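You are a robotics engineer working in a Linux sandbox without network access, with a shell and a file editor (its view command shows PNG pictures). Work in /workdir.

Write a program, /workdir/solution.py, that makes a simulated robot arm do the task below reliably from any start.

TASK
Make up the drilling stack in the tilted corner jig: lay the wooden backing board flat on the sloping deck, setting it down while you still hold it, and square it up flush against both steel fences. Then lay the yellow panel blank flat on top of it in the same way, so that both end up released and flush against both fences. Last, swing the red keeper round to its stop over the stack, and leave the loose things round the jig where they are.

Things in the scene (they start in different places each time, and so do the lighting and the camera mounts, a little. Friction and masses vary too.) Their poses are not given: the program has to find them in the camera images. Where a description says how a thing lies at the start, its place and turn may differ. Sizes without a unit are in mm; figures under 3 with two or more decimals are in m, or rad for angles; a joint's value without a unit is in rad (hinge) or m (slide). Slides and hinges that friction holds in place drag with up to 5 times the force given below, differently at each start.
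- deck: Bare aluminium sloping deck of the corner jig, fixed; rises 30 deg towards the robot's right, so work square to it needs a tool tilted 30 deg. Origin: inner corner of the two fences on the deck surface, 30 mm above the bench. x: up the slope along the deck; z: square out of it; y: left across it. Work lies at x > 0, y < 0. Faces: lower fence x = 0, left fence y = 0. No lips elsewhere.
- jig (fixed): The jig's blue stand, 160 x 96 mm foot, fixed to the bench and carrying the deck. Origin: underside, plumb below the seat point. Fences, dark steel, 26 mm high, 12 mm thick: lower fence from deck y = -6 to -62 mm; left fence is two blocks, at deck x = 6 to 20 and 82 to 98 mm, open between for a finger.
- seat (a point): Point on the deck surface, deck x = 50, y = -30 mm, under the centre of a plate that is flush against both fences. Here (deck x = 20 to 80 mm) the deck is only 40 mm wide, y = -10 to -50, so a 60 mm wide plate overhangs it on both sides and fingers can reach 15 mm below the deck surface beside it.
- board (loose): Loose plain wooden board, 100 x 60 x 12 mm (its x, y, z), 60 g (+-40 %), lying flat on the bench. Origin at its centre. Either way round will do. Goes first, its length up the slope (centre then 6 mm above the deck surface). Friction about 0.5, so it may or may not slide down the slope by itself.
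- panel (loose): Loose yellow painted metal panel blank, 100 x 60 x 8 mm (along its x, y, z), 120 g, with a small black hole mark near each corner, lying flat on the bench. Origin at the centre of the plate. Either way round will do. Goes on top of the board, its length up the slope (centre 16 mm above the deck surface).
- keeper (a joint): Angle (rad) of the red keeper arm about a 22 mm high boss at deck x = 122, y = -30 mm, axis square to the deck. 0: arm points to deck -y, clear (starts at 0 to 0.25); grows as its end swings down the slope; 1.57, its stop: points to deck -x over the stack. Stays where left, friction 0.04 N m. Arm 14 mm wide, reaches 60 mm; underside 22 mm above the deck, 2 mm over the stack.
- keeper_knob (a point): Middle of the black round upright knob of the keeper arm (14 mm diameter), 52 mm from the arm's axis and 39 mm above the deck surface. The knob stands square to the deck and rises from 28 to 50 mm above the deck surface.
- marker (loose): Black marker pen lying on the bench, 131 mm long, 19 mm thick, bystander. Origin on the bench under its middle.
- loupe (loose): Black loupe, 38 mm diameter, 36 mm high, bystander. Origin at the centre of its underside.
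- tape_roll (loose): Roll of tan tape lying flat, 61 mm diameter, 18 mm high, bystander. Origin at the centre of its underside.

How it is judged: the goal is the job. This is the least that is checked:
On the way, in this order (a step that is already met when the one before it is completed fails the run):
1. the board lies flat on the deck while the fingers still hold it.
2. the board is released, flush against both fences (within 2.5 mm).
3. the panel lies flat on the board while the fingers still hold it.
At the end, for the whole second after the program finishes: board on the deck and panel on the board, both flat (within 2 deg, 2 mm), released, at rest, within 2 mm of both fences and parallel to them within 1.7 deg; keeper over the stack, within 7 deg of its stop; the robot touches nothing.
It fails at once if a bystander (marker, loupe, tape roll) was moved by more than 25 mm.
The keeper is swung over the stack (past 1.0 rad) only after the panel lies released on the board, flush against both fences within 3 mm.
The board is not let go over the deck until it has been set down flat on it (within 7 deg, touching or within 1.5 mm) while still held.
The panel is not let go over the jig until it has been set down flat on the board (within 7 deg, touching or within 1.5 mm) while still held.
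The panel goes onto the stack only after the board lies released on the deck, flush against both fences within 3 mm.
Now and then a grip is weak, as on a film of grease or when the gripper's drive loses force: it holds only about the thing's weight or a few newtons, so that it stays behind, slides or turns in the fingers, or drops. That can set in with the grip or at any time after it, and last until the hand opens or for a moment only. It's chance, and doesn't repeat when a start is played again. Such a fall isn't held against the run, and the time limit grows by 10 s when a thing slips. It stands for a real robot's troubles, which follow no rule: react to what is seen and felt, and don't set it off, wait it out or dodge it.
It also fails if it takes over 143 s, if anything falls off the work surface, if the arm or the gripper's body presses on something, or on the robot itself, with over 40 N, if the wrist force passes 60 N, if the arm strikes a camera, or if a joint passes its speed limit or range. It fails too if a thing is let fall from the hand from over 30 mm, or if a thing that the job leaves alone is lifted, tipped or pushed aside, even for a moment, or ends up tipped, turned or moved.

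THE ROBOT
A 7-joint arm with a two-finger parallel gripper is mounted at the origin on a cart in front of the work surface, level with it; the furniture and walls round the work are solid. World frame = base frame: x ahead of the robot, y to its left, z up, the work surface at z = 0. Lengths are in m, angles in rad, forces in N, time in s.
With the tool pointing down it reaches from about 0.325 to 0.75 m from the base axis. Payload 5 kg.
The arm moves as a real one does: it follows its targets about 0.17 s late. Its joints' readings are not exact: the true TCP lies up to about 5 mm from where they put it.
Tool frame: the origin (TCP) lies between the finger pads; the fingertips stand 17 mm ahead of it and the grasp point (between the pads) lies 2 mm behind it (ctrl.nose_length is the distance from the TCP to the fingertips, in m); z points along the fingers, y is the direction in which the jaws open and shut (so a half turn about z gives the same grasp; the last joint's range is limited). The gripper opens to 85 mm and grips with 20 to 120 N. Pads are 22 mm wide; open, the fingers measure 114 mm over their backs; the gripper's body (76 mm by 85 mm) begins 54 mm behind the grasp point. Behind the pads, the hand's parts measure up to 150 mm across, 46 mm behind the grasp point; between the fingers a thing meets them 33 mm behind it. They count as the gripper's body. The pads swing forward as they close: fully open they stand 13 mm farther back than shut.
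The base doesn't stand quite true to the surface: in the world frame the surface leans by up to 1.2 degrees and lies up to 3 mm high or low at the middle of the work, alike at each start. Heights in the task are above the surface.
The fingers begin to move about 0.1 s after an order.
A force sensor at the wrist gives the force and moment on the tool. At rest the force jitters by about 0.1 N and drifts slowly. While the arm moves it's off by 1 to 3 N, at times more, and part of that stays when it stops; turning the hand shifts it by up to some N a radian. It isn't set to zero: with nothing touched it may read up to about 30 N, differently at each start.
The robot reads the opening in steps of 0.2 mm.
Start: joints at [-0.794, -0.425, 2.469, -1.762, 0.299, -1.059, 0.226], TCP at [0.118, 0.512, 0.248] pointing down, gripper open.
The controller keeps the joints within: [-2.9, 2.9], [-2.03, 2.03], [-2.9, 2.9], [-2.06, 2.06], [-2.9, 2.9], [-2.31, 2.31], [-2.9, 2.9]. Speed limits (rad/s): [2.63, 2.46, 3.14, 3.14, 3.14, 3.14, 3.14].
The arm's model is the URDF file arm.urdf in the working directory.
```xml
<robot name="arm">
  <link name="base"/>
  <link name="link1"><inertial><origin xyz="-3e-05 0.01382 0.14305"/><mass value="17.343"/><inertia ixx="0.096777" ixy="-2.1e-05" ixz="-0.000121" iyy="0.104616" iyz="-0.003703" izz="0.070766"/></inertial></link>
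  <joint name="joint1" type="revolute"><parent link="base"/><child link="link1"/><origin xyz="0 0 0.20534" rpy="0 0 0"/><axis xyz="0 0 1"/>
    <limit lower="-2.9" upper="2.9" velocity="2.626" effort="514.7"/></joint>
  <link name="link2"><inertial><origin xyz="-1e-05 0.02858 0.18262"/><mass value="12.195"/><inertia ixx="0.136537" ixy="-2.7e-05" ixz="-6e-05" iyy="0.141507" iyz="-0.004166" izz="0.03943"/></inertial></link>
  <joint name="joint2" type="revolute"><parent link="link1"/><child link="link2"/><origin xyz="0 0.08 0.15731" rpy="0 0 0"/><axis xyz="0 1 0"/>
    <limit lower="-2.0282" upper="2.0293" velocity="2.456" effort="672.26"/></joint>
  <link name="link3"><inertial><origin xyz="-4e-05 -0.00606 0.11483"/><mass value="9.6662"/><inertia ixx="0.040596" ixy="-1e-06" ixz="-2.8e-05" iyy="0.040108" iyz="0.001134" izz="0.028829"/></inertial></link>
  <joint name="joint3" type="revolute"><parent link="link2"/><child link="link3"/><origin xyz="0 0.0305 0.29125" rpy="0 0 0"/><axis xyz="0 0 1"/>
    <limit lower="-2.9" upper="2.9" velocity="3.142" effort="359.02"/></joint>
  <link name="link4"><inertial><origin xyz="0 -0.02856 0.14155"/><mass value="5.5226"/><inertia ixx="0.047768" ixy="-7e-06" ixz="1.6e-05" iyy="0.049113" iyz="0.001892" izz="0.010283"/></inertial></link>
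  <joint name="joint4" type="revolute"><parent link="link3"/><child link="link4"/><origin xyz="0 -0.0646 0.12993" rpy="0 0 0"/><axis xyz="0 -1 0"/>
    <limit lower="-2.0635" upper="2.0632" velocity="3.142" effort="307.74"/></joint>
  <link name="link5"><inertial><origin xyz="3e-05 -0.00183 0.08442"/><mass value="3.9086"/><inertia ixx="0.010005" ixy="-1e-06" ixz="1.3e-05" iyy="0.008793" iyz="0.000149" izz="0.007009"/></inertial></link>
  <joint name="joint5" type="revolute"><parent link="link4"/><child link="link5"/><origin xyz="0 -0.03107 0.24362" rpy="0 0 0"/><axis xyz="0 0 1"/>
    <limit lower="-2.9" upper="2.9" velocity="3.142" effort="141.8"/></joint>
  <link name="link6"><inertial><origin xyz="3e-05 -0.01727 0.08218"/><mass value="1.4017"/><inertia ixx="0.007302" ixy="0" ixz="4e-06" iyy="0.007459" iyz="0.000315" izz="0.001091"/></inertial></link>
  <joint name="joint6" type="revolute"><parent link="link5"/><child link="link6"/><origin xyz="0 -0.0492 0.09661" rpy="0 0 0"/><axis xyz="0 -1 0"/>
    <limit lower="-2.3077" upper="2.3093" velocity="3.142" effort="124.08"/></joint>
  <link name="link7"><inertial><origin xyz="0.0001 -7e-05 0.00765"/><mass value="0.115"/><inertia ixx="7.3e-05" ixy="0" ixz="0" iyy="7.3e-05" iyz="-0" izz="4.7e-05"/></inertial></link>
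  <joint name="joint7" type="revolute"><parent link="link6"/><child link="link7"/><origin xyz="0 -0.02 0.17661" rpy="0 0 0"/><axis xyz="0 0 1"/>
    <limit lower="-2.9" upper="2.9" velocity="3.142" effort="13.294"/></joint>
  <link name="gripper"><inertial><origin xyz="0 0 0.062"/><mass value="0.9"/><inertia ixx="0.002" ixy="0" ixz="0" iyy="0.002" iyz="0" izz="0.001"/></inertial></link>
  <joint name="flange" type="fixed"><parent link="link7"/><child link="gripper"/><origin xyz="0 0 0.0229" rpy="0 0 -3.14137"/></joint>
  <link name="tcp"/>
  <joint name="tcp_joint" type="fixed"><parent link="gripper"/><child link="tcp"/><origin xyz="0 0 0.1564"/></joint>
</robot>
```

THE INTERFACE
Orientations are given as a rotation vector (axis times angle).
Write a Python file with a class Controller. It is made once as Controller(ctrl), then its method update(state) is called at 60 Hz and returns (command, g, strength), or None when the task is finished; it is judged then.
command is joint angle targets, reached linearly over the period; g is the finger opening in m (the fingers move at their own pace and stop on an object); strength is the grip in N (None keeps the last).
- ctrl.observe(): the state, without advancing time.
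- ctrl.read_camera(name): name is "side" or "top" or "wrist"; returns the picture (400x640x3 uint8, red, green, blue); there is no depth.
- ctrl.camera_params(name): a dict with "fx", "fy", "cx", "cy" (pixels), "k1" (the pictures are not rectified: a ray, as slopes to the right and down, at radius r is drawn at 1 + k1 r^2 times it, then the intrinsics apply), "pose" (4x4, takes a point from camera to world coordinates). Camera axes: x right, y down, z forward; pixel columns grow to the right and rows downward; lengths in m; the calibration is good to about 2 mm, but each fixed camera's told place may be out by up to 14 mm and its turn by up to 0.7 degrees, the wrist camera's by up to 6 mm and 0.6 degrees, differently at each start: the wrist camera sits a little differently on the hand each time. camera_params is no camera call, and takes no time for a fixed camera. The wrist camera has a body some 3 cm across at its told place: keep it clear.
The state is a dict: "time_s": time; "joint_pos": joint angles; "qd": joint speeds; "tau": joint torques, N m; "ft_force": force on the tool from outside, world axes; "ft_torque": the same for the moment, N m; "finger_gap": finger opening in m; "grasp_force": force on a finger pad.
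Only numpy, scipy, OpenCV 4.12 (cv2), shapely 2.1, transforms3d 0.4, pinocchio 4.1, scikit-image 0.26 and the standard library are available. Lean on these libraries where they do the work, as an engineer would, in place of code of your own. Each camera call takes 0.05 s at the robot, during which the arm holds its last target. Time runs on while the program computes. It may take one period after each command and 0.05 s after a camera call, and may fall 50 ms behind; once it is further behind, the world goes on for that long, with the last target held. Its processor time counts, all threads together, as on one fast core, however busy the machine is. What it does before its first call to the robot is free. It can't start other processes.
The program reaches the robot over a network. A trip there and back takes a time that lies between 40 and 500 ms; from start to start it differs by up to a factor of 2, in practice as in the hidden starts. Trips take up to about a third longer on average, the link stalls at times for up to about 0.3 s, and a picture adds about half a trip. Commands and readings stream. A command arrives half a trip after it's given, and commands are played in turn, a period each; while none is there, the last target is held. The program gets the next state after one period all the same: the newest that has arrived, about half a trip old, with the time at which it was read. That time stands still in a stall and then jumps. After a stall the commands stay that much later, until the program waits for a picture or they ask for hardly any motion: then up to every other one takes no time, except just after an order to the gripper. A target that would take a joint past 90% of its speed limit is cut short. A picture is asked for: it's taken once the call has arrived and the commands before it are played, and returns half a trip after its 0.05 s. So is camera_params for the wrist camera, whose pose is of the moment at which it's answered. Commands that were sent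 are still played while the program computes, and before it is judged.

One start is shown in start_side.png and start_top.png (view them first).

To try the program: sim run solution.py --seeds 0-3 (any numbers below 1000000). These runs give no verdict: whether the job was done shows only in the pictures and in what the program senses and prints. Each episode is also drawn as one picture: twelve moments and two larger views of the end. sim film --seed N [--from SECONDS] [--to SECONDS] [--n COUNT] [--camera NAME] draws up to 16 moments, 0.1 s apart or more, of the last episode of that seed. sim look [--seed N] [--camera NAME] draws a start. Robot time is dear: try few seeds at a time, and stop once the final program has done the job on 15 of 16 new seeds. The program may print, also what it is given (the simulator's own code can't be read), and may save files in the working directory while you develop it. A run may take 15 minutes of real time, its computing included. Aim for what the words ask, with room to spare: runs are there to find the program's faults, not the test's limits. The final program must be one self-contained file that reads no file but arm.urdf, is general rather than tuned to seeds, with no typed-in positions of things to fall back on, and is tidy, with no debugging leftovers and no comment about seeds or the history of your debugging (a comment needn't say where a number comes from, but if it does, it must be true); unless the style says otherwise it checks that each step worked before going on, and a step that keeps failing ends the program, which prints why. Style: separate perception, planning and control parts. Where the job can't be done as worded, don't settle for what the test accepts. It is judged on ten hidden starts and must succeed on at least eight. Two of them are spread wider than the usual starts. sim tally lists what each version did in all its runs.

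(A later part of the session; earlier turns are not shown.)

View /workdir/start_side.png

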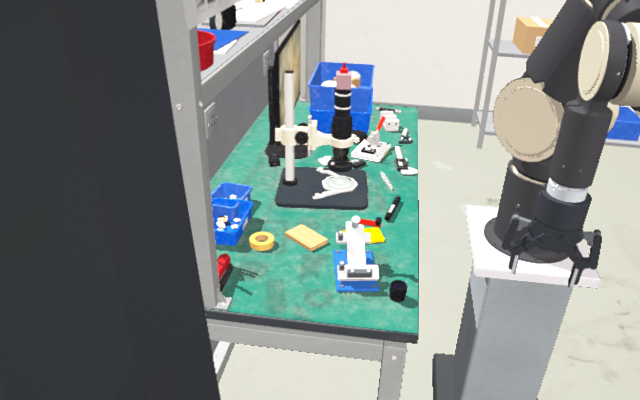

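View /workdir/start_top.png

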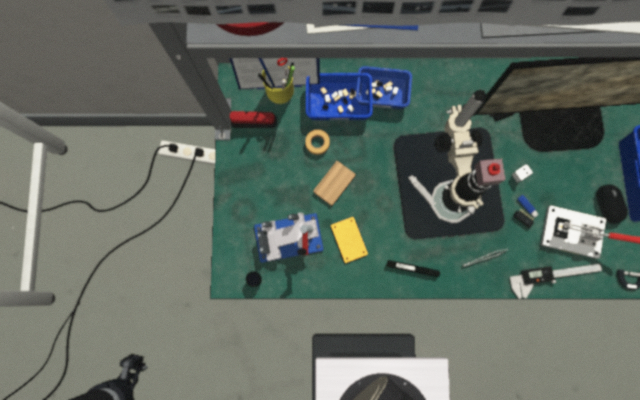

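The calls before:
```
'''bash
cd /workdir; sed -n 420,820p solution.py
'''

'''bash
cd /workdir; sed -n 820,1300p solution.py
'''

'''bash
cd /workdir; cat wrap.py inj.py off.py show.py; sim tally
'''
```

```text
    points = apply(inv(foot), view.camera[:3, 3] + rays * depth[:, None])
    layers = {m: cv2.GaussianBlur(view.mask(m).astype(np.float32), (0, 0), 1.5) for m in (BENCH, ALUMINIUM, STEEL, BLUE)}
    steps = np.linspace(-reach, reach, 17)
    offsets = np.array([(x, y, 0) for x in steps for y in steps])
    best = (-1, None)
    for yaw in np.arange(-swing, swing + 1e-6, 4 * DEG):
        turned = foot @ turn('z', yaw)
        pixels = view.project(apply(turned, points) + offsets[:, None])
        score = np.mean([view.lookup(layer, pixels[:, material == m]).mean(1)
                         for m, layer in layers.items() if (material == m).any()], axis=0)
        if score.max() > best[0]:
            best = (score.max(), shift(*offsets[score.argmax()]) @ turned @ DECK_ON_FOOT)
    return best


def blobs(mask, least_area):
    """Outlines of the patches in a mask, without the thin fringes that other colours' edges leave."""
    width = 5 if least_area > 500 else 3
    solid = cv2.morphologyEx(mask.astype(np.uint8), cv2.MORPH_OPEN, np.ones((width, width), np.uint8))
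    contours, _ = cv2.findContours(solid, cv2.RETR_EXTERNAL, cv2.CHAIN_APPROX_NONE)
    return [c[:, 0].astype(float) for c in contours if cv2.contourArea(c) >= least_area]


def within_reach(point):
    return 0.28 < norm(point[:2]) < 0.8 and point[0] > 0.2


def find_jig(view):
    """Rough pose of the deck from the top camera: the jig's model is tried round each red thing."""
    found = []
    for contour in blobs(view.red(), 12):
        spot = view.on_plane(contour, shift(z=0.11)).mean(0)
        facing = turn('z', -np.pi / 2) @ DECK_ON_FOOT
        arm = apply(facing @ keeper_frame(0.12), (0, -25 * MM, 28 * MM))
        if within_reach(spot):
            found.append(search_jig(view, shift(*(spot - arm[:2])) @ facing, 40 * MM, 44 * DEG))
    score, deck = max(found, key=lambda item: item[0], default=(0, None))
    if score < 0.35:
        raise Failure('the top camera does not show the jig')
    return deck


def rectangle_on(view, contour, plane):
    """The rectangle round a contour, on a plane: its pose, length, width and how well it is filled."""
    flat = view.on_plane(contour, plane).astype(np.float32)
    centre, sides, degrees = cv2.minAreaRect(flat)
    yaw = degrees * DEG + (np.pi / 2 if sides[0] < sides[1] else 0)
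    fill = cv2.contourArea(flat) / max(sides[0] * sides[1], 1e-9)
    return plane @ shift(*centre) @ turn('z', yaw), max(sides), min(sides), fill


def find_plate_on_bench(view, plate):
    """Rough pose of a plate lying flat, from the top camera; None if it doesn't show."""
    best = (0.6, None)
    for contour in blobs(view.mask(plate.material), 200):
        T, length, width, fill = rectangle_on(view, contour, shift(z=plate.thickness / 2))
        misfit = abs(length / PLATE_LENGTH - 1) + abs(width / PLATE_WIDTH - 1) + 1 - fill
        if misfit < best[0] and within_reach(T[:3, 3]):
            best = (misfit, T)
    return best[1]


class Silhouette:
    """Scores poses of a plate by how well they cover the pixels of its colour."""

    STEP = 4

    def __init__(self, view, plate, contours):
        self.view, self.corners = view, plate.box.corners()
        filled = cv2.fillPoly(np.zeros(view.size[::-1], np.uint8), [c.astype(np.int32) for c in contours], 1)
        self.mask = filled[::self.STEP, ::self.STEP] > 0

    def overlap(self, T):
        hull = cv2.convexHull((self.view.project(apply(T, self.corners)) / self.STEP * 16).astype(np.int32))
        drawn = cv2.fillConvexPoly(np.zeros(self.mask.shape, np.uint8), hull, 1, shift=4) > 0
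        return (drawn & self.mask).sum() / max((drawn | self.mask).sum(), 1)


def face_up(T):
    return T if T[2, 2] > 0 else T @ FLIP


def shows_colour(view, plate, T, others):
    grid = [(x, y, plate.thickness / 2) for x in np.linspace(-40, 40, 9) * MM for y in np.linspace(-22, 22, 5) * MM]
    points = apply(T, grid)
    points = points[view.sees(list(others) + view.fingers(), points)]
    return len(points) > 8 and view.lookup(view.mask(plate.material), view.project(points)).mean() > 0.7


def plate_guesses(view, plate):
    """Poses, at any slant, that would explain the patches of a plate's colour; the likeliest first."""
    normals = [UP] + [(turn('z', heading) @ turn('y', slant))[:3, 2] for slant in np.array((15, 30, 45, 60)) * DEG
                      for heading in np.arange(0, 360, 30) * DEG]
    eye, guesses = view.camera[:3, 3], []
    for contour in blobs(view.mask(plate.material), 1200):
        silhouette = Silhouette(view, plate, [contour])
        ray = view.rays(contour.mean(0, keepdims=True))[0]
        for normal in normals:
            if normal @ ray > -0.3:
                continue
            T, length, width, _ = rectangle_on(view, contour[::3], frame_on(normal, eye + 0.25 * ray))
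            sides = np.abs(ray @ T[:3, :2]) / abs(ray @ normal) * plate.thickness
            for scale in ((PLATE_LENGTH + sides[0]) / length, (PLATE_WIDTH + sides[1]) / width):
                guess = pose(T[:3, :3], eye + (T[:3, 3] - eye) * scale)
                if -0.03 < guess[2, 3] < 0.17:
                    guesses.append((silhouette.overlap(guess) + 0.05 * normal[2], guess))
    return [guess for _, guess in sorted(guesses, key=lambda item: -item[0])[:8]]


def locate_plate(view, plate, others):
    """Exact pose of a plate, tried first where it is thought to lie and then anywhere; None if not found."""
    fits = []

    def attempt(guess, sigma, radii):
        fit = fit_boxes(view, [plate.box], guess, others, sigma, radii)
        if fit.quality > 0.72 and shows_colour(view, plate, fit.pose, others):
            fits.append(fit)

    if plate.pose is not None:
        attempt(plate.pose, spread((10, 10, 5), 2), (8, 5, 3))
        attempt(plate.pose, spread((10, 10, 5), 2), (28, 16, 8, 5, 3))
    if not any(fit.quality > 0.92 and is_close(fit.pose, plate.pose, 0.03, 3 * DEG) for fit in fits):
        for guess in plate_guesses(view, plate):
            attempt(guess, spread(15, 8), (14, 10, 6, 4, 3))
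    return face_up(max(fits, key=lambda fit: fit.support).pose) if fits else None


def in_full_view(view, plate, T):
    return view.sees(view.fingers(), apply(T, plate.box.corners())).all()


def glimpse(view, plate):
    """Roughly where the largest patch of a plate's colour is; None if there is none."""
    contours = blobs(view.mask(plate.material), 1200)
    if not contours:
        return None
    spot = view.on_plane(max(contours, key=lambda c: cv2.contourArea(c.astype(np.float32))), shift(z=0.02)).mean(0)
    return np.r_[spot, 0] if within_reach(spot) else None


def measure_hold(view, plate, expected, others):
    """Pose of the held plate in the tool frame. It can slide and pivot only between the pads."""
    contours = blobs(view.mask(plate.material), 1000)
    if not contours:
        return None
    silhouette = Silhouette(view, plate, contours)
    slips = [shift(x * MM, 0, z * MM) @ expected @ turn('y', pitch * DEG)
             for x in range(-36, 37, 6) for z in (-4, 0, 4) for pitch in range(-60, 61, 10)]

    def trials():
        yield expected, spread((3, 1, 1), (0.5, 0.4, 0.5))
        loose = spread((10, 1, 5), (0.7, 8, 0.7))
        yield expected, loose
        for hold in sorted(slips, key=lambda hold: -silhouette.overlap(view.tool @ hold))[:5]:
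            yield hold, loose

    best = None
    for guess, sigma in trials():
        fit = fit_boxes(view, [plate.box], view.tool @ guess, others, sigma)
        if fit.quality > (best.quality + 0.03 if best else 0.75) and silhouette.overlap(fit.pose) > 0.72:
            best = fit
            if fit.quality > 0.92 and (guess is not expected or is_close(view.tool @ guess, fit.pose, 3 * MM, 0.7 * DEG)):
                break
    return inv(view.tool) @ best.pose if best else None


def measure_keeper(view, deck):
    """The keeper's angle, from its red top; None if too little of it shows."""
    rows, columns = np.nonzero(view.red())
    x, y = view.on_plane(np.c_[columns, rows], deck @ KEEPER_AXIS @ shift(z=26.5 * MM)).T
    angles, radii = np.arctan2(-x, -y), np.hypot(x, y)
    on_arm = (radii > 16 * MM) & (radii < 36 * MM) & (angles > -0.8) & (angles < 2.4)
    return float(np.mean(angles[on_arm])) if on_arm.sum() > 100 else None


def clutter(view, plate, points):
    """Share of the given points that show something other than the bench or the plate."""
    pixels = view.project(points[view.sees(view.fingers(), points)])
    free = view.lookup(view.mask(BENCH) | view.mask(plate.material), pixels)
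    return 1 - free.mean() if len(free) else 0.0


@dataclass
class Seating:
    """How a plate lies relative to its place in the corner."""
    lower_gap: float
    left_gap: float
    height: float
    tilt: float
    skew: float

    @classmethod
    def of(cls, plate, T, deck):
        local = facing_up_slope(inv(deck) @ T)
        corners = apply(local, [(x * PLATE_LENGTH / 2, y * PLATE_WIDTH / 2, 0) for x in (-1, 1) for y in (-1, 1)])
        return cls(corners[:2, 0].max(), -corners[1::2, 1].min(), local[2, 3] - plate.seat[2, 3],
                   angle_between(local[:3, 2], UP), np.arctan2(local[1, 0], local[0, 0]))

    def is_flat(self):
        return abs(self.height) < 1.6 * MM and self.tilt < 1.8 * DEG

    def is_flush(self):
        return self.is_flat() and max(self.lower_gap, self.left_gap) < 1.3 * MM and abs(self.skew) < 1 * DEG

    def is_near(self):
        return (max(abs(self.lower_gap), abs(self.left_gap)) < 12 * MM and abs(self.height) < 3 * MM
                and max(self.tilt, abs(self.skew)) < 6 * DEG)

    def __str__(self):
        return (f'gaps {self.lower_gap / MM:.1f} and {self.left_gap / MM:.1f} mm, height {self.height / MM:.1f} mm, '
                f'tilt {self.tilt / DEG:.1f} deg, skew {self.skew / DEG:.1f} deg')


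def facing_up_slope(local):
    """Of a plate's equivalent poses in the deck's frame, the one with x up the slope."""
    return local if local[0, 0] > 0 else local @ HALF_TURN


# ------------------------------------------------------------------ planning

class Arm:
    """Kinematics. The spare freedom is fixed by choosing joint 3, here called the swivel."""

    LIMITS = np.array([2.9, 2.03, 2.9, 2.06, 2.9, 2.31, 2.9]) - 0.03
    SPEEDS = np.array([2.63, 2.46, 3.14, 3.14, 3.14, 3.14, 3.14])

    def __init__(self):
        self.model = pin.buildModelFromUrdf('arm.urdf')
        self.data = self.model.createData()
        self.tcp = self.model.getFrameId('tcp')

    def forward(self, q):
        pin.framesForwardKinematics(self.model, self.data, q)
        return self.data.oMf[self.tcp].homogeneous

    def inverse(self, T, swivel, seed):
        """The solution nearest the seed, whatever the joint limits; None if there is none."""
        q = seed.copy()
        for _ in range(30):
            now = self.forward(q)
            error = np.r_[T[:3, 3] - now[:3, 3], pin.log3(T[:3, :3] @ now[:3, :3].T), swivel - q[2]]
            if np.abs(error).max() < 1e-6:
                return q
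            J = np.vstack([pin.computeFrameJacobian(self.model, self.data, q, self.tcp, pin.LOCAL_WORLD_ALIGNED),
                           np.eye(7)[2]])
            step = np.linalg.solve(J.T @ J + 1e-7 * np.eye(7), J.T @ error)
            q += step * min(1, 0.5 / np.abs(step).max())
        return None

    def solve(self, T, swivel):
        """The elbow-up solution within the joint limits; None if there is none."""
        heading = np.arctan2(T[1, 3], T[0, 3])
        spin = heading - np.arctan2(T[1, 0], T[0, 0])
        q = self.inverse(T, swivel, np.array([heading - 0.5 * swivel, 0.9, swivel, -1.4, -swivel, -1.0, spin]))
        if q is None:
            return None
        q[6] = (q[6] + np.pi) % (2 * np.pi) - np.pi
        return q if self.allows(q) and q[3] < 0 and q[5] < 0 else None

    def allows(self, q):
        return q is not None and (np.abs(q) <= self.LIMITS).all()

    def room(self, q):
        """How far the joints are from their limits and from a straight elbow or wrist."""
        return -1 if q is None else min((self.LIMITS - np.abs(q)).min(), 0.5 * (-q[3] - 0.3), -q[5] - 0.15)

    def choose_swivel(self, poses):
        """The swivel that serves all the poses best, and the room that it leaves."""
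        best = (-1, 0.0)
        for swivel in sorted(np.arange(-0.8, 1.3, 0.2), key=abs):
            room = 1
            for T in poses:
                room = min(room, self.room(self.solve(T, swivel)))
                if room <= best[0]:
                    break
            best = max(best, (room, swivel))
            if room > 0.2:
                break
        return best[1], best[0]


@dataclass
class Waypoint:
    pose: np.ndarray
    swivel: float
    speed: float = 0.4


def straight_line(arm, start, goal):
    """Joint angles along a straight line of the TCP, the last joint turning the way its range permits."""
    end = arm.solve(goal.pose, goal.swivel)
    if end is None:
        raise Retry('a pose is out of reach')
    origin, spin = arm.forward(start), end[6] - start[6]
    tilt = pin.log3(origin[:3, :3].T @ (goal.pose @ turn('z', -spin))[:3, :3])
    travel = goal.pose[:3, 3] - origin[:3, 3]
    nodes = [start]
    for u in np.linspace(0, 1, 4 + int(max(norm(travel) / 0.02, np.abs(end - start).max() / 0.1)))[1:]:
        T = pose(origin[:3, :3] @ pin.exp3(u * tilt), origin[:3, 3] + u * travel) @ turn('z', u * spin)
        swivel = start[2] + u * (goal.swivel - start[2])
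        for extra in (0, -0.1, 0.1, -0.2, 0.2, -0.3, 0.3, -0.45, 0.45, -0.6, 0.6):
            q = arm.inverse(T, swivel + extra, nodes[-1])
            if arm.allows(q):
                break
        else:
            raise Retry('a path leaves the reach of the arm')
        nodes.append(q)
    return np.array(nodes), norm(travel)


def timed(arm, legs):
    """Joint targets, one per period, for legs of (nodes, length, top speed), which are blended a little."""
    ACCELERATION, JOINT_ACCELERATION, SWAY_PERIOD = 1.2, 4.0, 0.36
    pieces, begin, previous = [], 0.0, 0.0
    for nodes, length, speed in legs:
        rates = np.abs(np.diff(nodes, axis=0)).max(0) * (len(nodes) - 1)
        duration = max(0.3, 1.875 * length / speed, 1.875 * (rates / (0.72 * arm.SPEEDS)).max(),
                       np.sqrt(5.77 * length / ACCELERATION), np.sqrt(5.77 * rates.max() / JOINT_ACCELERATION))
        begin += previous - 0.3 * min(previous, duration)
        pieces.append((CubicSpline(np.linspace(0, 1, len(nodes)), nodes - nodes[0]), begin, duration))
        previous = duration
    times = np.arange(-SWAY_PERIOD / 2, begin + previous + SWAY_PERIOD / 2 + 2 * DT, DT)
    targets = np.tile(legs[0][0][0], (len(times), 1))
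    for spline, begin, duration in pieces:
        u = np.clip((times - begin) / duration, 0, 1)
        targets += spline(u ** 3 * (10 - 15 * u + 6 * u ** 2))
    # Averaging over one period of the arm's sway keeps a stop from exciting it.
    return uniform_filter1d(targets, int(SWAY_PERIOD / DT), axis=0, mode='nearest')


def plan_route(arm, start, waypoints):
    legs = []
    for waypoint in waypoints:
        nodes, length = straight_line(arm, start, waypoint)
        legs.append((nodes, length, waypoint.speed))
        start = nodes[-1]
    return timed(arm, legs)


OPEN, NARROW, KNOB_GAP = 85 * MM, 72 * MM, 30 * MM
TRAVEL_HEIGHT = 0.19  # of the TCP: a held plate then clears the top of the jig
KNOB_PLAY = KNOB_GAP / 2 - KNOB_RADIUS
LIFT = 0.028  # takes the fingertips clear of the fences or of the knob
WRIST_LENGTH, WRIST_AHEAD = 0.356, 0.66  # TCP to wrist, and how far ahead of the base the wrist may go


def hold_of(plate, offset=0.0, lean=0.0):
    """Pose of a plate in the tool frame when gripped across its width. Its x points away from the camera."""
    corner_drop = 11 * MM * abs(np.sin(lean))
    tips = shift(offset, 0, plate.tip_height + corner_drop - plate.thickness / 2)
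    return inv(tips @ turn('y', lean) @ HALF_TURN @ FLIP @ shift(z=-tip_reach(PLATE_WIDTH)))


class Station:
    """The hand's poses at the jig. The camera rides on the low side, where the last joint has room.

    If the jig is too far off to be reached square on, the hand leans towards the vertical.
    """

    def __init__(self, arm, deck, plates):
        self.deck = deck
        for self.lean in np.arange(0, 21, 4) * DEG:
            poses = [self.inspection(), self.at_knob(0), self.at_knob(0, LIFT), self.at_knob(KEEPER_STOP, LIFT, KNOB_PLAY)]
            for plate in plates:
                hold = hold_of(plate, lean=self.lean)
                poses += [self.hover(plate, hold), self.entry(hold), self.seated(plate, hold),
                          self.lifted(self.seated(plate, hold))]
            self.swivel, room = arm.choose_swivel(poses)
            if room > 0.09:
                return
        if room < 0:
            raise Failure('the jig is out of reach')

    def at(self, T, speed=0.4):
        return Waypoint(T, self.swivel, speed)

    def seated(self, plate, hold, x=0, y=0, z=0):
        """Tool pose that holds the plate the given mm off its seat."""
        return self.deck @ shift(x * MM, y * MM, z * MM) @ plate.seat @ inv(hold)

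    def hover(self, plate, hold):
        """The plate's underside is just above the fences and the boss."""
        return self.seated(plate, hold, 3.5, -3.5, 37 - (plate.seat[2, 3] - plate.thickness / 2) / MM)

    def lifted(self, T):
        return shift(*self.deck[:3, 2] * LIFT) @ T

    def entry(self, hold):
        """Over the top of the slope, with the plate still nearly level so that it clears the keeper's knob."""
        return self.deck @ shift(97 * MM, -33 * MM, 115 * MM) @ turn('y', 20 * DEG - self.lean) @ inv(hold)

    def inspection(self):
        """The camera is over the stack and sees the inner faces of the fences."""
        return self.deck @ shift(105 * MM, -22 * MM, 78 * MM) @ turn('y', self.lean) @ HALF_TURN @ FLIP

    def at_knob(self, angle, lift=0.0, lead=0.0):
        """The jaws straddle the keeper's knob, their middle ahead of it by lead. The hand turns less than the arm."""
        knob = self.deck @ keeper_frame(angle) @ shift(0, -KNOB_ARM, 35 * MM + lift)
        tips = knob @ turn('z', 0.25 * (angle - KEEPER_STOP)) @ shift(-lead)
        leaning = self.deck @ turn('y', self.lean) @ inv(self.deck) @ tips @ turn('z', -np.pi / 2) @ FLIP
        return pose(leaning[:3, :3], tips[:3, 3]) @ shift(z=-tip_reach(KNOB_GAP))
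```

```text
        return pose(leaning[:3, :3], tips[:3, 3]) @ shift(z=-tip_reach(KNOB_GAP))


def kept_back(T):
    """The pose, leaned about the TCP if need be to keep the wrist short of the shelf over the bench."""
    excess = apply(T, (0, 0, -WRIST_LENGTH))[0] - WRIST_AHEAD
    return pose((turn('y', -max(excess, 0) / WRIST_LENGTH) @ T)[:3, :3], T[:3, 3])


def overhead(arm, T, swivel):
    """A reachable waypoint at the height for travelling, as nearly over the pose as can be."""
    for pull in (0, 0.02, 0.04, 0.07, -0.03, -0.06):
        top = kept_back(pose(T[:3, :3], (*(T[:2, 3] - pull * unit(T[:2, 3])), TRAVEL_HEIGHT)))
        if arm.room(arm.solve(top, swivel)) > 0:
            return Waypoint(top, swivel)
    top = kept_back(pose(T[:3, :3], (*T[:2, 3], TRAVEL_HEIGHT)))
    return Waypoint(top, arm.choose_swivel([top])[0])


def way_up(arm, T, swivel):
    """Waypoints from a pose to the height for travelling, first backing out along the tool."""
    if T[2, 3] > TRAVEL_HEIGHT - 0.015:
        return []
    waypoints = []
    if T[2, 3] < 0.12 and (angle_between(-T[:3, 2], UP) > 8 * DEG or not np.allclose(kept_back(T), T)):
        T = kept_back(T @ shift(z=-0.035))
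        waypoints.append(Waypoint(T, swivel))
    return waypoints + [overhead(arm, T, swivel)]


def vantage(arm, target, heading=np.pi / 2):
    """A reachable waypoint, tool pointing down, from which the wrist camera looks at a spot."""
    for pull in (0, 0.03, -0.04, 0.06, -0.08, 0.1, 0.15):
        for yaw in (heading, np.pi / 2):
            T = kept_back(shift(*(target[:2] - pull * unit(target[:2])), TRAVEL_HEIGHT + 0.01) @ turn('z', yaw) @ FLIP)
            swivel, room = arm.choose_swivel([T])
            if room > 0.03:
                return Waypoint(T, swivel)
    raise Retry('no view of the spot can be reached')


@dataclass
class Grasp:
    """The tool's pose, the plate's pose in the tool frame, and the swivel to do it with."""
    pose: np.ndarray
    hold: np.ndarray
    swivel: float = 0.0

    def at(self, back=0.0, speed=0.4, along=0.0):
        """The waypoint backed off square to the plate, and moved along it."""
        T = shift(*(self.pose @ self.hold)[:3, :3] @ (along, 0, back)) @ self.pose
        return Waypoint(kept_back(T) if back > 0.02 else T, self.swivel, speed)

    def lookout(self):
        """The camera is over the plate and sees its top face only, whose edges are the cleanest."""
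        return self.at(0.065, along=0.04)

    def reachable(self, arm):
        self.swivel, room = arm.choose_swivel([self.pose, self.lookout().pose])
        return room > 0.01


def clearance(points, scene):
    return min(box.distance(apply(inv(T), points)).min() for box, T in scene)


def plan_grasp(arm, plate, station, scene, mount, middle, view=None):
    """The reachable grasp that is clear of everything and comes nearest to the one the jig wants.

    The camera is kept towards the middle of the work, away from whatever stands round it.
    """
    hand = hand_points(NARROW, mount)
    footprint = np.array([(x, side * y, 0) for side in (1, -1) for x in np.linspace(-14, 14, 8) * MM
                          for y in NARROW / 2 + np.linspace(-2, 15, 6) * MM])
    on_bench = plate.pose[2, 3] < 0.03
    inward = unit(middle[:2] - plate.pose[:2, 3])
    options = []
    for lying in (plate.pose, plate.pose @ HALF_TURN):
        for offset in np.array((0, 7, -7, 14, -14, 26, -26, 37, -37)) * MM:
            for lean in station.lean + np.array((0, 12, -12, 25, -25, 40, -40)) * DEG:
                hold = hold_of(plate, offset, lean)
                T = lying @ inv(hold)
                side = inward @ T[:2, 0] if on_bench else -station.deck[:3, 0] @ T[:3, 0]
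                cost = abs(offset) / (7 * MM) + abs(lean - station.lean) / (4 * DEG) - (1 if on_bench else 4) * side
                cost += max(0, apply(T, (0, 0, -WRIST_LENGTH))[0] - WRIST_AHEAD - 0.02) / (2 * MM)
                if angle_between(-T[:3, 2], UP) < 48 * DEG:
                    options.append((cost, lying, offset, hold))
    best = (np.inf, None)
    for cost, lying, offset, hold in sorted(options, key=lambda option: option[0]):
        if cost >= best[0]:
            break
        T = lying @ inv(hold)
        if apply(T, hand)[:, 2].min() < apply(lying, plate.box.corners())[:, 2].min() + 1 * MM:
            continue
        grasp = Grasp(T, hold)
        way_in = [grasp.at(back) for back in (0, 0.012, 0.025, 0.06)] + [grasp.at(0.045, along=0.02), grasp.lookout()]
        free = min(clearance(apply(waypoint.pose, hand), scene) for waypoint in way_in)
        if free < 1.5 * MM:
            continue
        cost += max(0, 6 - free / MM)
        if view is not None and on_bench:
            cost += 30 * clutter(view, plate, apply(lying @ shift(offset), footprint))
        if cost < best[0] and not can_be_seated(arm, station, plate, hold, mount):
            cost += 15
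        if cost < best[0] and grasp.reachable(arm):
            best = (cost, grasp)
    if best[1] is None:
        raise Retry(f'the {plate.name} lies where the hand cannot get at it')
    return best[1]


def plan_put_back(arm, plate, hold, scene, mount):
    """A pose in which the held plate, or else the hand, just touches the bench at the plate's home."""
    hand = hand_points(NARROW, mount)
    pitch = np.arcsin(np.clip(hold[2, 0], -1, 1))
    level = hold @ turn('y', np.clip(pitch, -35 * DEG, 35 * DEG) - pitch)
    level = pose(level[:3, :3], hold[:3, 3])
    for lying in (plate.home, plate.home @ HALF_TURN):
        T = lying @ inv(level)
        lowest = apply(inv(lying) @ T, np.vstack([hand, apply(hold, plate.box.corners())]))[:, 2].min()
        grasp = Grasp(shift(*lying[:3, 2] * -(lowest + plate.thickness / 2)) @ T, level)
        if clearance(apply(grasp.pose, hand), scene) > 2 * MM and grasp.reachable(arm):
            return grasp
    raise Failure(f'the {plate.name} sits badly in the hand and cannot be put down')


def can_be_seated(arm, station, plate, hold, mount):
    """Whether the hand, holding the plate like this, fits the jig and reaches it."""
    seated = station.seated(plate, hold)
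    tips = apply(inv(hold), [(x, 0, tip_reach(PLATE_WIDTH)) for x in (-11 * MM, 11 * MM)])
    depth = -plate.thickness / 2 - tips[:, 2].min()
    if depth > (8 * MM if plate.material == WOOD else -0.3 * MM) or abs(tips[:, 0]).max() > 26 * MM:
        return False
    if clearance(apply(seated, hand_points(NARROW, mount)), placed(JIG, station.deck)) < 1.5 * MM:
        return False
    poses = (seated, station.hover(plate, hold), station.entry(hold))
    return all(arm.room(arm.solve(T, station.swivel)) > -0.05 for T in poses)


# ------------------------------------------------------------------- control

class Robot:
    """Motion, gripping and picture taking. Generators yield once per control period."""

    GRIP_FORCE = 22.0
    BUMP_FORCE = 22.0

    def __init__(self, ctrl):
        self.ctrl, self.arm = ctrl, Arm()
        self.state = ctrl.observe()
        self.q = np.array(self.state['joint_pos'])
        self.opening, self.holding = OPEN, False
        self.lost_at = None  # where the hand was when it last lost a plate
        self.force_zero = np.array(self.state['ft_force'])
        self.wrist = ctrl.camera_params('wrist')
        self.mount = self.told_mount = inv(self.measured()) @ self.wrist['pose']
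        self.calibrations = []  # of the mount, each a step from the told one

    def measured(self):
        return self.arm.forward(np.array(self.state['joint_pos']))

    def commanded(self):
        return self.arm.forward(self.q)

    def force(self):
        return self.state['ft_force'] - self.force_zero

    def zero_force(self):
        """Takes the present force as zero. The hand must be touching nothing."""
        samples = []
        for _ in range(6):
            samples.append(self.state['ft_force'])
            yield
        self.force_zero = np.mean(samples, axis=0)

    def lost_grip(self):
        """True once, when the fingers close on nothing where they held a plate."""
        if self.holding and self.state['finger_gap'] < PLATE_WIDTH - 5 * MM:
            self.holding, self.lost_at = False, self.measured()
            return True
        return False

    def check_grip(self):
        if self.lost_grip():
            raise Retry('the plate slipped out of the fingers')

    def settle(self):
        """Waits until the readings show the arm at rest at its target."""
        calm_since = self.state['time_s']
        for _ in range(round(3 / DT)):
            self.check_grip()
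            if np.abs(self.state['joint_pos'] - self.q).max() > 0.01 or np.abs(self.state['qd']).max() > 0.015:
                calm_since = None
            elif calm_since is None:
                calm_since = self.state['time_s']
            elif self.state['time_s'] - calm_since > 0.12:
                return
            yield

    def play(self, targets):
        """Follows joint targets. It brakes if the plate is lost, and backs off if the hand bumps."""
        limit = max(self.BUMP_FORCE, norm(self.force()) + 12)
        last, position, rate, braking = len(targets) - 1, 0.0, 1.0, False
        while position < last and rate > 0:
            if norm(self.force()) > limit:
                yield from self.back_off(targets[:int(position) + 1])
                raise Retry('the hand bumped into something')
            braking = braking or self.lost_grip()
            rate -= DT / 0.4 if braking else 0
            position = min(position + max(rate, 0), last)
            before, part = int(position), position % 1
            self.q = targets[before] * (1 - part) + targets[min(before + 1, last)] * part
            yield
        if braking:
            raise Retry('the plate slipped out of the fingers')

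    def back_off(self, played):
        """Returns to a target played a little before the one at which the arm was stopped."""
        reached = norm(played - self.state['joint_pos'], axis=1).argmin()
        for q in timed(self.arm, [(np.linspace(self.q, played[max(reached - 15, 0)], 4), 0.0, 1.0)]):
            self.q = q
            yield

    def move(self, *waypoints):
        yield from self.play(plan_route(self.arm, self.q, waypoints))

    def travel(self, *waypoints):
        """Goes to the waypoints by way of the height for travelling."""
        yield from self.move(*way_up(self.arm, self.commanded(), self.q[2]), *waypoints)

    def move_joints(self, waypoint):
        goal = self.arm.solve(waypoint.pose, waypoint.swivel)
        yield from self.play(timed(self.arm, [(np.linspace(self.q, goal, 4), 0.0, waypoint.speed)]))

    def slide_to(self, T):
        q = self.arm.inverse(T, self.q[2], self.q)
        if not self.arm.allows(q):
            raise Retry('a pose is out of reach')
        self.q = q

    def touch(self, direction, reach, relief, creep, threshold=3.0):
        """Feels along a direction until something resists, then eases off by relief. Returns whether it did.

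        Once the target is a little ahead of the readings it only creeps on, so the force stays low
        however late they are. Resistance that friction on surfaces already touched explains doesn't count.
        """
        start, sent, pressed, last_news = self.commanded(), 0.0, 0, []
        while pressed < 2:
            self.check_grip()
            reached = (self.measured() - start)[:3, 3] @ direction
            if reached > reach or sent > reach + 4 * MM:
                return False
            resistance = -self.force() @ direction
            sideways = norm(self.force() + resistance * direction)
            pressed = pressed + 1 if resistance > threshold + 0.6 * min(sideways, 15) else 0
            last_news = last_news[-3:] + [self.state['time_s']]
            stalled = len(last_news) == 4 and last_news[0] == last_news[-1]
            if not stalled:
                sent += (5 * MM if sent - reached < 0.6 * MM else creep) * DT
            self.slide_to(shift(*direction * sent) @ start)
            yield
        for sent in np.linspace(sent, reached - relief, 6):
            self.slide_to(shift(*direction * sent) @ start)
            yield
        return True

    def set_fingers(self, opening):
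        """Moves the fingers and waits until they are there or have stopped on something."""
        self.opening, self.holding = opening, False
        start, history = self.state['finger_gap'], {}
        for _ in range(round(2.5 / DT)):
            gap = history[self.state['time_s']] = self.state['finger_gap']
            recent = list(history.values())[-8:]
            stopped = len(recent) == 8 and np.ptp(recent) < 0.3 * MM and abs(gap - start) > 1 * MM
            if abs(gap - opening) < 0.6 * MM or stopped:
                return
            yield

    def grip(self):
        yield from self.set_fingers(PLATE_WIDTH - 15 * MM)
        self.lost_at = self.measured()
        if abs(self.state['finger_gap'] - PLATE_WIDTH) > 3 * MM:
            yield from self.set_fingers(NARROW)
            raise Retry('the fingers did not close on the width of the plate')
        self.holding = True

    def look(self):
        """A wrist picture with the arm at rest. Those of the empty hand also refine the camera's mount."""
        yield from self.settle()
        image = self.ctrl.read_camera('wrist')
        self.state = self.ctrl.observe()
        tool = self.measured()
        view = View(image, self.wrist, tool @ self.told_mount, tool, self.state['finger_gap'])
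        mount = calibrate_mount(view) if not self.holding and len(self.calibrations) < 5 else None
        if mount is not None:
            self.calibrations.append(difference(self.told_mount, mount))
            self.mount = nudge(self.told_mount, np.median(self.calibrations, axis=0))
        view.camera = tool @ self.mount
        return view

    def look_from_top(self):
        params = self.ctrl.camera_params('top')
        return View(self.ctrl.read_camera('top'), params, np.array(params['pose']))


# ---------------------------------------------------------------------- task

class Job:
    ATTEMPTS = 6
    STAND_OFF = (1.3, -1.3, 1.5)  # mm from the seat at which feeling begins

    def __init__(self, robot):
        self.robot, self.arm = robot, robot.arm
        self.board = Plate('board', WOOD, thickness=12, base=0, tip_height=2.5, shading=0.16)
        self.panel = Plate('panel', YELLOW, thickness=8, base=12, tip_height=1.8, shading=0.08)
        self.plates = (self.board, self.panel)
        self.station = None
        self.middle = None  # of the jig and the two plates as they lay at the start
        self.keeper = KEEPER_OPEN  # its angle, until it has been measured
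        self.held, self.hold = None, None  # the plate last gripped, and its pose in the tool frame
        self.jig_in_doubt = False  # a falling plate may have knocked the board or the keeper

    def report(self, text):
        print(f"{self.robot.state['time_s']:6.1f} s  {text}")

    def run(self):
        try:
            yield from self.survey()
            yield from self.persist('making the stack', self.make_stack)
            yield from self.persist('closing the keeper', self.close_keeper)
            self.report('done')
        except (Failure, Retry) as failure:
            self.report(f'giving up: {failure}')

    def persist(self, name, step):
        for _ in range(self.ATTEMPTS):
            try:
                return (yield from step())
            except Retry as trouble:
                self.report(f'{name}: {trouble}')
        raise Failure(f'{name} failed {self.ATTEMPTS} times')

    def lying_plates(self, without=None):
        return [(p.box, p.pose) for p in self.plates if p is not without and p.pose is not None]

    def scene(self, without=None):
        """Everything whose place is known."""
        return placed(JIG + STAND + keeper_boxes(self.keeper), self.station.deck) + self.lying_plates(without)

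    def survey(self):
        """Finds the jig and the plates roughly from above, then the jig exactly."""
        robot = self.robot
        top = robot.look_from_top()
        deck = find_jig(top)
        for plate in self.plates:
            plate.pose = find_plate_on_bench(top, plate)
            if plate.pose is None:
                raise Failure(f'the top camera does not show the {plate.name}')
        self.middle = np.mean([apply(deck, SEAT)] + [p.pose[:3, 3] for p in self.plates], axis=0)
        yield from robot.move_joints(vantage(self.arm, apply(deck, (0.08, -0.02, 0))))
        view = yield from robot.look()
        for spot in (self.middle, self.board.pose[:3, 3], self.panel.pose[:3, 3]):
            if not robot.calibrations:
                yield from robot.move(vantage(self.arm, spot))
                yield from robot.look()
        if not robot.calibrations:
            raise Failure('the wrist camera cannot make out the finger pads')
        view.camera = view.tool @ robot.mount
        seen = search_jig(view, deck, 40 * MM, 8 * DEG)[1]
        fit = fit_boxes(view, JIG + keeper_boxes(self.keeper), seen, [], spread(10, 3), (12, 8, 6, 4, 3))
        if fit.quality < 0.6:
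            raise Failure('the wrist camera does not find the jig')
        top_error = apply(fit.pose, SEAT) - apply(deck, SEAT)
        for plate in self.plates:
            plate.pose = shift(*top_error) @ plate.pose
        self.station = Station(self.arm, fit.pose, self.plates)
        yield from self.inspect()

    def inspect(self, lift=False):
        """Lifts the hand off the deck, looks at the jig from close by and measures deck and keeper anew."""
        robot, station = self.robot, self.station
        clear = [station.at(station.lifted(robot.commanded()), 0.15)] if lift else []
        yield from robot.move(*clear, station.at(station.inspection()))
        yield from robot.set_fingers(OPEN)
        view = yield from robot.look()
        self.remeasure_deck(view, spread(5, 1))
        self.remeasure_keeper(view)
        return view

    def remeasure_keeper(self, view):
        angle = measure_keeper(view, self.station.deck)
        if angle is not None:
            self.keeper = angle
        return angle is not None

    def remeasure_deck(self, view, sigma, held=()):
        others = self.lying_plates() + list(held)
        fit = fit_boxes(view, JIG + keeper_boxes(self.keeper), self.station.deck, others, sigma)
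        if fit.quality > 0.55:
            self.station.deck = fit.pose

    def make_stack(self):
        """Goes on from the present state of things, whatever went wrong before."""
        if self.robot.holding:
            yield from self.put_back(self.held)
        for plate in self.plates:
            if not plate.stacked:
                yield from self.stack(plate)

    def stack(self, plate):
        """Gets a plate from wherever it lies into the corner."""
        if plate.pose is None:
            yield from self.search(plate)
        if self.keeper > KEEPER_IN_THE_WAY and plate.pose[2, 3] < 0.03:
            yield from self.swing_keeper(KEEPER_OPEN)
        yield from self.pick(plate)
        if not can_be_seated(self.arm, self.station, plate, self.hold, self.robot.mount):
            raise Retry(f'the {plate.name} has to be gripped afresh on the bench')
        seating = Seating.of(plate, self.robot.commanded() @ self.hold, self.station.deck)
        if not seating.is_near() or (self.jig_in_doubt and plate is self.panel):
            yield from self.bring(plate)
        yield from self.seat(plate)
        yield from self.release(plate)

    def search(self, plate):
        """Finds a lost plate: where it left the hand, at the jig, or anywhere round about."""
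        robot = self.robot
        heading = np.arctan2(robot.commanded()[1, 0], robot.commanded()[0, 0])
        spots = [(robot.lost_at[:3, 3], heading), (apply(self.station.deck, SEAT), np.pi / 2), (self.middle, 0.0)]
        spots += [(self.middle + (x, y, 0), np.pi / 2) for x, y in ((0.1, -0.08), (-0.1, -0.08), (-0.1, 0.2), (0.1, 0.2))]
        robot.opening, self.jig_in_doubt = NARROW, True
        for spot, heading in spots:
            for _ in range(2):
                yield from robot.travel(vantage(self.arm, spot, heading))
                view = yield from robot.look()
                self.remeasure_keeper(view)
                plate.pose = locate_plate(view, plate, self.scene(plate))
                if plate.pose is not None and in_full_view(view, plate, plate.pose):
                    return
                spot = glimpse(view, plate) if plate.pose is None else plate.pose[:3, 3]
                if spot is None:
                    break
            if plate.pose is not None:
                return
        raise Failure(f'the {plate.name} is lost')

    def plan_grasp(self, plate, view=None):
        return plan_grasp(self.arm, plate, self.station, self.scene(plate), self.robot.mount, self.middle, view)

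    def pick(self, plate):
        """Measures the plate from just above it, and grips it."""
        robot = self.robot
        grasp = self.plan_grasp(plate)
        robot.opening = NARROW
        for _ in range(3):
            over = grasp.lookout()
            if is_close(robot.commanded(), over.pose, 0.07, 0.4):
                yield from robot.move(over)
            else:
                yield from robot.travel(overhead(self.arm, over.pose, over.swivel), over)
            view = yield from robot.look()
            plate.pose = locate_plate(view, plate, self.scene(plate))
            if plate.pose is None:
                robot.lost_at = view.tool
                raise Retry(f'the {plate.name} is not where it was expected')
            grasp = self.plan_grasp(plate, view)
            if is_close(view.tool, grasp.lookout().pose, 0.02, 0.2):
                break
        else:
            raise Retry(f'the {plate.name} could not be measured closely enough to grip it')
        if plate.home is None:
            plate.home = grasp.pose @ grasp.hold
        yield from robot.zero_force()
        yield from robot.move(grasp.at(0.025, 0.15), grasp.at(0.0, 0.055))
        yield from robot.settle()
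        plate.pose, self.held, self.hold = None, plate, grasp.hold
        yield from robot.grip()

    def remeasure_hold(self, plate, view):
        hold = measure_hold(view, plate, self.hold, self.scene())
        self.robot.check_grip()
```

```text

import pickle as _pk, sys as _sys
np.set_printoptions(precision=2,suppress=True,linewidth=170)
_L=[];_V=[];_U=np.array([1e3]*3+[57.3]*3)
_look=Robot.look
def _lk(s):
    v=yield from _look(s); _V.append(dict(im=v.image,par=s.wrist,cam=v.camera,tool=v.tool,gap=v.gap,t=s.state['time_s'],q=s.q.copy(),st=s.state)); return v
Robot.look=_lk
_fb=fit_boxes
def fit_boxes(view,boxes,guess,others,sigma,radii=(10,6,4,3)):
    f=_fb(view,boxes,guess,others,sigma,radii)
    if _V: _V[-1].setdefault('fits',[]).append((len(boxes),boxes[0].material,guess,f.pose,f.quality,len(f.matched)))
    return f
_cm=calibrate_mount
def calibrate_mount(v):
    m=_cm(v); print('   mount',None if m is None else difference(inv(v.tool)@v.camera,m)*_U); return m
_up=Controller.update
def _stack(g):
    o=[]
    while g is not None: o.append(g.gi_code.co_name); g=g.gi_yieldfrom
    return o
def _u(s,st):
    try: r=_up(s,st)
    except Exception:
        import traceback; traceback.print_exc(file=_sys.stdout); r=None
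    _L.append((dict(st),s.robot.q.copy(),s.robot.opening,_stack(s.steps) if r else []))
    if r is None:
        n='%d'%(abs(_L[0][0]['ft_force'][0]*1000)); print('   log',n,'lean',_J[0].station.lean*57.3,'swivel',_J[0].station.swivel,'jig',_J[0].station.deck[:3,3]); _pk.dump((_L,_V),open('/workdir/d/r%s.pkl'%n,'wb'))
    return r
Controller.update=_u

_J=[]
_ji=Job.__init__
def _j(s,r): _ji(s,r); _J.append(s)
Job.__init__=_j
_to=Robot.touch
def _t(s,d,*a,**k):
    t=s.state['time_s'];p=s.commanded()[:3,3];r=yield from _to(s,d,*a,**k)
    print('      touch',r,'%.2f mm %.1f s'%((s.measured()[:3,3]-p)@d*1e3,s.state['time_s']-t),_J[0].station.deck[:3,:3].T@s.force());return r
Robot.touch=_t

_gr=Robot.grip
def _g(s):
    yield from _gr(s); print('      grip %.1f s gap %.1f'%(s.state['time_s'],s.state['finger_gap']*1e3),s.force(),'hold',_J[0].hold[:3,3]*1e3)
Robot.grip=_g
_mh=measure_hold
def measure_hold(v,p,e,o):
    h=_mh(v,p,e,o); print('      hold',None if h is None else difference(e,h)*_U,'%.2f %d'%_V[-1]['fits'][-1][4:] if 'fits' in _V[-1] else ''); return h
_up2=Controller.update
_I=dict(n=0,t=None,was=False)
def _u2(s,st):
    r=_up2(s,st)
    if r is None: return r
    h=s.robot.holding
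    if h and not _I['was']: _I['n']+=1;_I['k']=0
    _I['was']=h
    if h:
        _I['k']+=1;d=INJ.get(_I['n'])
        if d is not None and d*60<=_I['k']<d*60+20:
            if _I['k']<d*60+1: print('   INJECT',st['time_s'],s.robot.measured()[:3,3])
            return r[0],.07,r[2]
    return r
Controller.update=_u2
import solution,sys,time,collections
from solution import *
from shapely.geometry import Polygon
np.set_printoptions(precision=3,suppress=True,linewidth=190)
Q0=np.array([-0.794,-0.425,2.469,-1.762,0.299,-1.059,0.226])
MOUNT=np.array([[0,-.9521,-.3058,.0795],[1,0,0,-.0157],[0,-.3058,.9521,-.1264],[0,0,0,1]])
class C:
    def observe(s): return dict(joint_pos=Q0,ft_force=np.zeros(3),time_s=0,qd=np.zeros(7),finger_gap=.085)
    def camera_params(s,n): return dict(pose=Arm().forward(Q0)@MOUNT)
class V: pass
def one(seed):
    r=np.random.default_rng(seed)
    foot=shift(r.uniform(.40,.62),r.uniform(.17,.37))@turn('z',-np.pi/2+r.uniform(-.35,.4));deck=foot@DECK_ON_FOOT
    poly=lambda T,a,b:Polygon(apply(T,[(a,b,0),(a,-b,0),(-a,-b,0),(-a,b,0)])[:,:2])
    P=[poly(foot,.08,.048)];true={}
    for n,t in(('board',.006),('panel',.004)):
        while 1:
            T=shift(r.uniform(.39,.69),r.uniform(0,.23),t)@turn('z',r.uniform(-3.14,3.14));p=poly(T,.05,.03)
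            if all(p.distance(x)>.028 for x in P) and norm(T[:2,3])<.72: break
        P.append(p);true[n]=T
    rb=Robot(C());job=Job(rb);rb.calibrations=[1];job.report=lambda t:msgs.append(t);msgs=[]
    def look():
        yield from rb.wait(0) if 0 else ()
        v=V();v.tool=rb.commanded();return v
    def sf(o): rb.opening=o;rb.holding=False;yield
    def grip(): rb.opening=.06;rb.holding=True;yield
    def touch(d,*a,**k):
        rb.slide_to(shift(*d*.0013)@rb.commanded());yield;return True
    def settle(): yield
    rb.look=look;rb.look_from_top=lambda:None;rb.set_fingers=sf;rb.grip=grip;rb.touch=touch;rb.settle=settle
    S=solution;S.find_jig=lambda v:deck;S.find_plate_on_bench=lambda v,p:true[p.name];S.search_jig=lambda *a:(1,deck);S.fit_boxes=lambda *a:Fit(deck,np.ones(50,bool))
    S.locate_plate=lambda v,p,o:p.pose;S.measure_hold=lambda v,p,e,o:e;S.clutter=lambda *a:0
    ka=r.uniform(0,.25);S.measure_keeper=lambda v,d:1.57 if any('panel released' in m for m in msgs) else ka
    g=job.run();n=0;info={};worst=collections.defaultdict(lambda:1);qp=rb.q;vmax=0;wx=0;cy=1
    for _ in g:
        n+=1;rb.state=dict(joint_pos=rb.q,ft_force=np.zeros(3),time_s=n/60,qd=np.zeros(7),finger_gap=rb.opening)
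        vmax=max(vmax,(np.abs(rb.q-qp)*60/Arm.SPEEDS).max());qp=rb.q
        assert (np.abs(rb.q)<Arm.LIMITS+.025).all()
        if n%3: continue
        st=[];x=g
        while x is not None and hasattr(x,'gi_code'): st.append(x.gi_code.co_name);x=x.gi_yieldfrom
        ph=[a for a in st if a not in('run','persist','stack','close_keeper')][0]
        T=rb.commanded();wx=max(wx,apply(T,(0,0,-.356))[0]);cy=min(cy,(T@MOUNT)[1,3])
        pts=HP(rb.opening)
        if rb.holding and ph=='bring': pts=np.vstack([pts,apply(job.hold,job.board.box.surface(.01))])
        sc=placed(JIG+STAND+(keeper_boxes(ka) if 'close_keeper' not in st else []),deck)
        c=clearance(apply(T,pts),sc)
        if c<worst[ph]:
            worst[ph]=c;b=min(sc,key=lambda b:clearance(apply(T,pts),[b]));info[ph]=(sc.index(b),pts[b[0].distance(apply(inv(deck)@T,pts)).argmin()]*1e3,(inv(deck)@T)[:3,3]*1e3)
    ok=msgs[-1]=='done';bad=[m for m in msgs if 'gaps' not in m and 'set down' not in m and m not in('done','keeper at 90 deg')]
    w={k:(round(float(v)*1e3,1),info[k]) for k,v in worst.items() if v<(.0009 if k in('seat','release') else .004)}
    if not ok or bad or w or wx>.685 or vmax>.85: print(seed,foot[:2,3],'%.2f'%(np.arctan2(foot[1,0],foot[0,0])+np.pi/2),[t[:2,3] for t in true.values()],'lean',job.station and round(job.station.lean/DEG),w,'wx %.3f v %.2f'%(wx,vmax),bad[:2])
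    return ok,n/60,cy
import functools
HP=functools.lru_cache(lambda g:hand_points(g,MOUNT))
if __name__=='__main__':
    from multiprocessing import Pool
    R=np.array(Pool(4).map(one,eval(sys.argv[1])));print(R.mean(0),R.max(0),R.min(0))
from solution import *
import pickle,sys
np.set_printoptions(precision=2,suppress=True,linewidth=190)
U=np.array([1e3]*3+[57.3]*3)
L,V=pickle.load(open('d/r%s.pkl'%sys.argv[1],'rb'));arm=Arm();ims=[];ref=None
for i,v in enumerate(V):
    print(i,'t %.1f'%v['t'],'cmd-meas',difference(arm.forward(v['q']),v['tool'])[:3]*1e3,'gap %.1f'%(v['gap']*1e3))
    w=View(v['im'],v['par'],v['cam'],v['tool'],v['gap']);im=v['im'][...,::-1].copy()
    for n,m,g,p,q,c in v.get('fits',[]):
        if n>1 and (ref is None or i==1): ref=p
        print('      ',{1:'jig',3:'board',4:'panel'}[m],'q %.2f n %d'%(q,c),'moved',difference(g,p)*U,'| vs ref',difference(ref,p)*U if n>1 else p[:3,3]*1e3)
        if q>.5:
          for b in (JIG if n>1 else [Plate('',m,12 if m==3 else 8,0,0,0).box]):
            for x in w.project(apply(p,b.edges(.004)[0])): cv2.circle(im,tuple(int(a) for a in np.round(x)),0,(0,0,255) if n==1 else (255,255,0))
    cv2.putText(im,'%d %.1f'%(i,v['t']),(5,20),0,.7,(0,255,255),2);ims.append(im)
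if len(sys.argv)>2: ims=ims[int(sys.argv[2]):int(sys.argv[3])]
while len(ims)%3: ims.append(ims[0]*0)
cv2.imwrite('m.png',np.vstack([np.hstack(ims[i:i+3]) for i in range(0,len(ims),3)]))
version 1, probe0.py: 1 runs, on seeds 0; peak wrist force 0 N, highest fall 0 mm, largest shift of a thing to be left alone 0 mm
version 2, probe.py: 1 runs, on seeds 0; peak wrist force 38 N, highest fall 0 mm, largest shift of a thing to be left alone 0 mm
version 3, dev.py: 1 runs, on seeds 0; peak wrist force 75 N, highest fall 0 mm, largest shift of a thing to be left alone 0 mm
version 4, dev.py: 2 runs, on seeds 0-1; peak wrist force 34 N, highest fall 0 mm, largest shift of a thing to be left alone 0 mm
version 5, dev.py: 4 runs, on seeds 2-5; peak wrist force 35 N, highest fall 0 mm, largest shift of a thing to be left alone 0 mm
version 6, dev.py: 6 runs, on seeds 6-11; peak wrist force 54 N, highest fall 0 mm, largest shift of a thing to be left alone 0 mm
version 7, devi.py: 1 runs, on seeds 12; peak wrist force 29 N, highest fall 48 mm, largest shift of a thing to be left alone 0 mm
version 8, devi.py: 1 runs, on seeds 13; peak wrist force 19 N, highest fall 591 mm, largest shift of a thing to be left alone 0 mm
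version 9, devi.py: 1 runs, on seeds 14; peak wrist force 18 N, highest fall 580 mm, largest shift of a thing to be left alone 0 mm
version 10, devi.py: 1 runs, on seeds 15; peak wrist force 39 N, highest fall 131 mm, largest shift of a thing to be left alone 4 mm
The program as it stands hasn't run.
```

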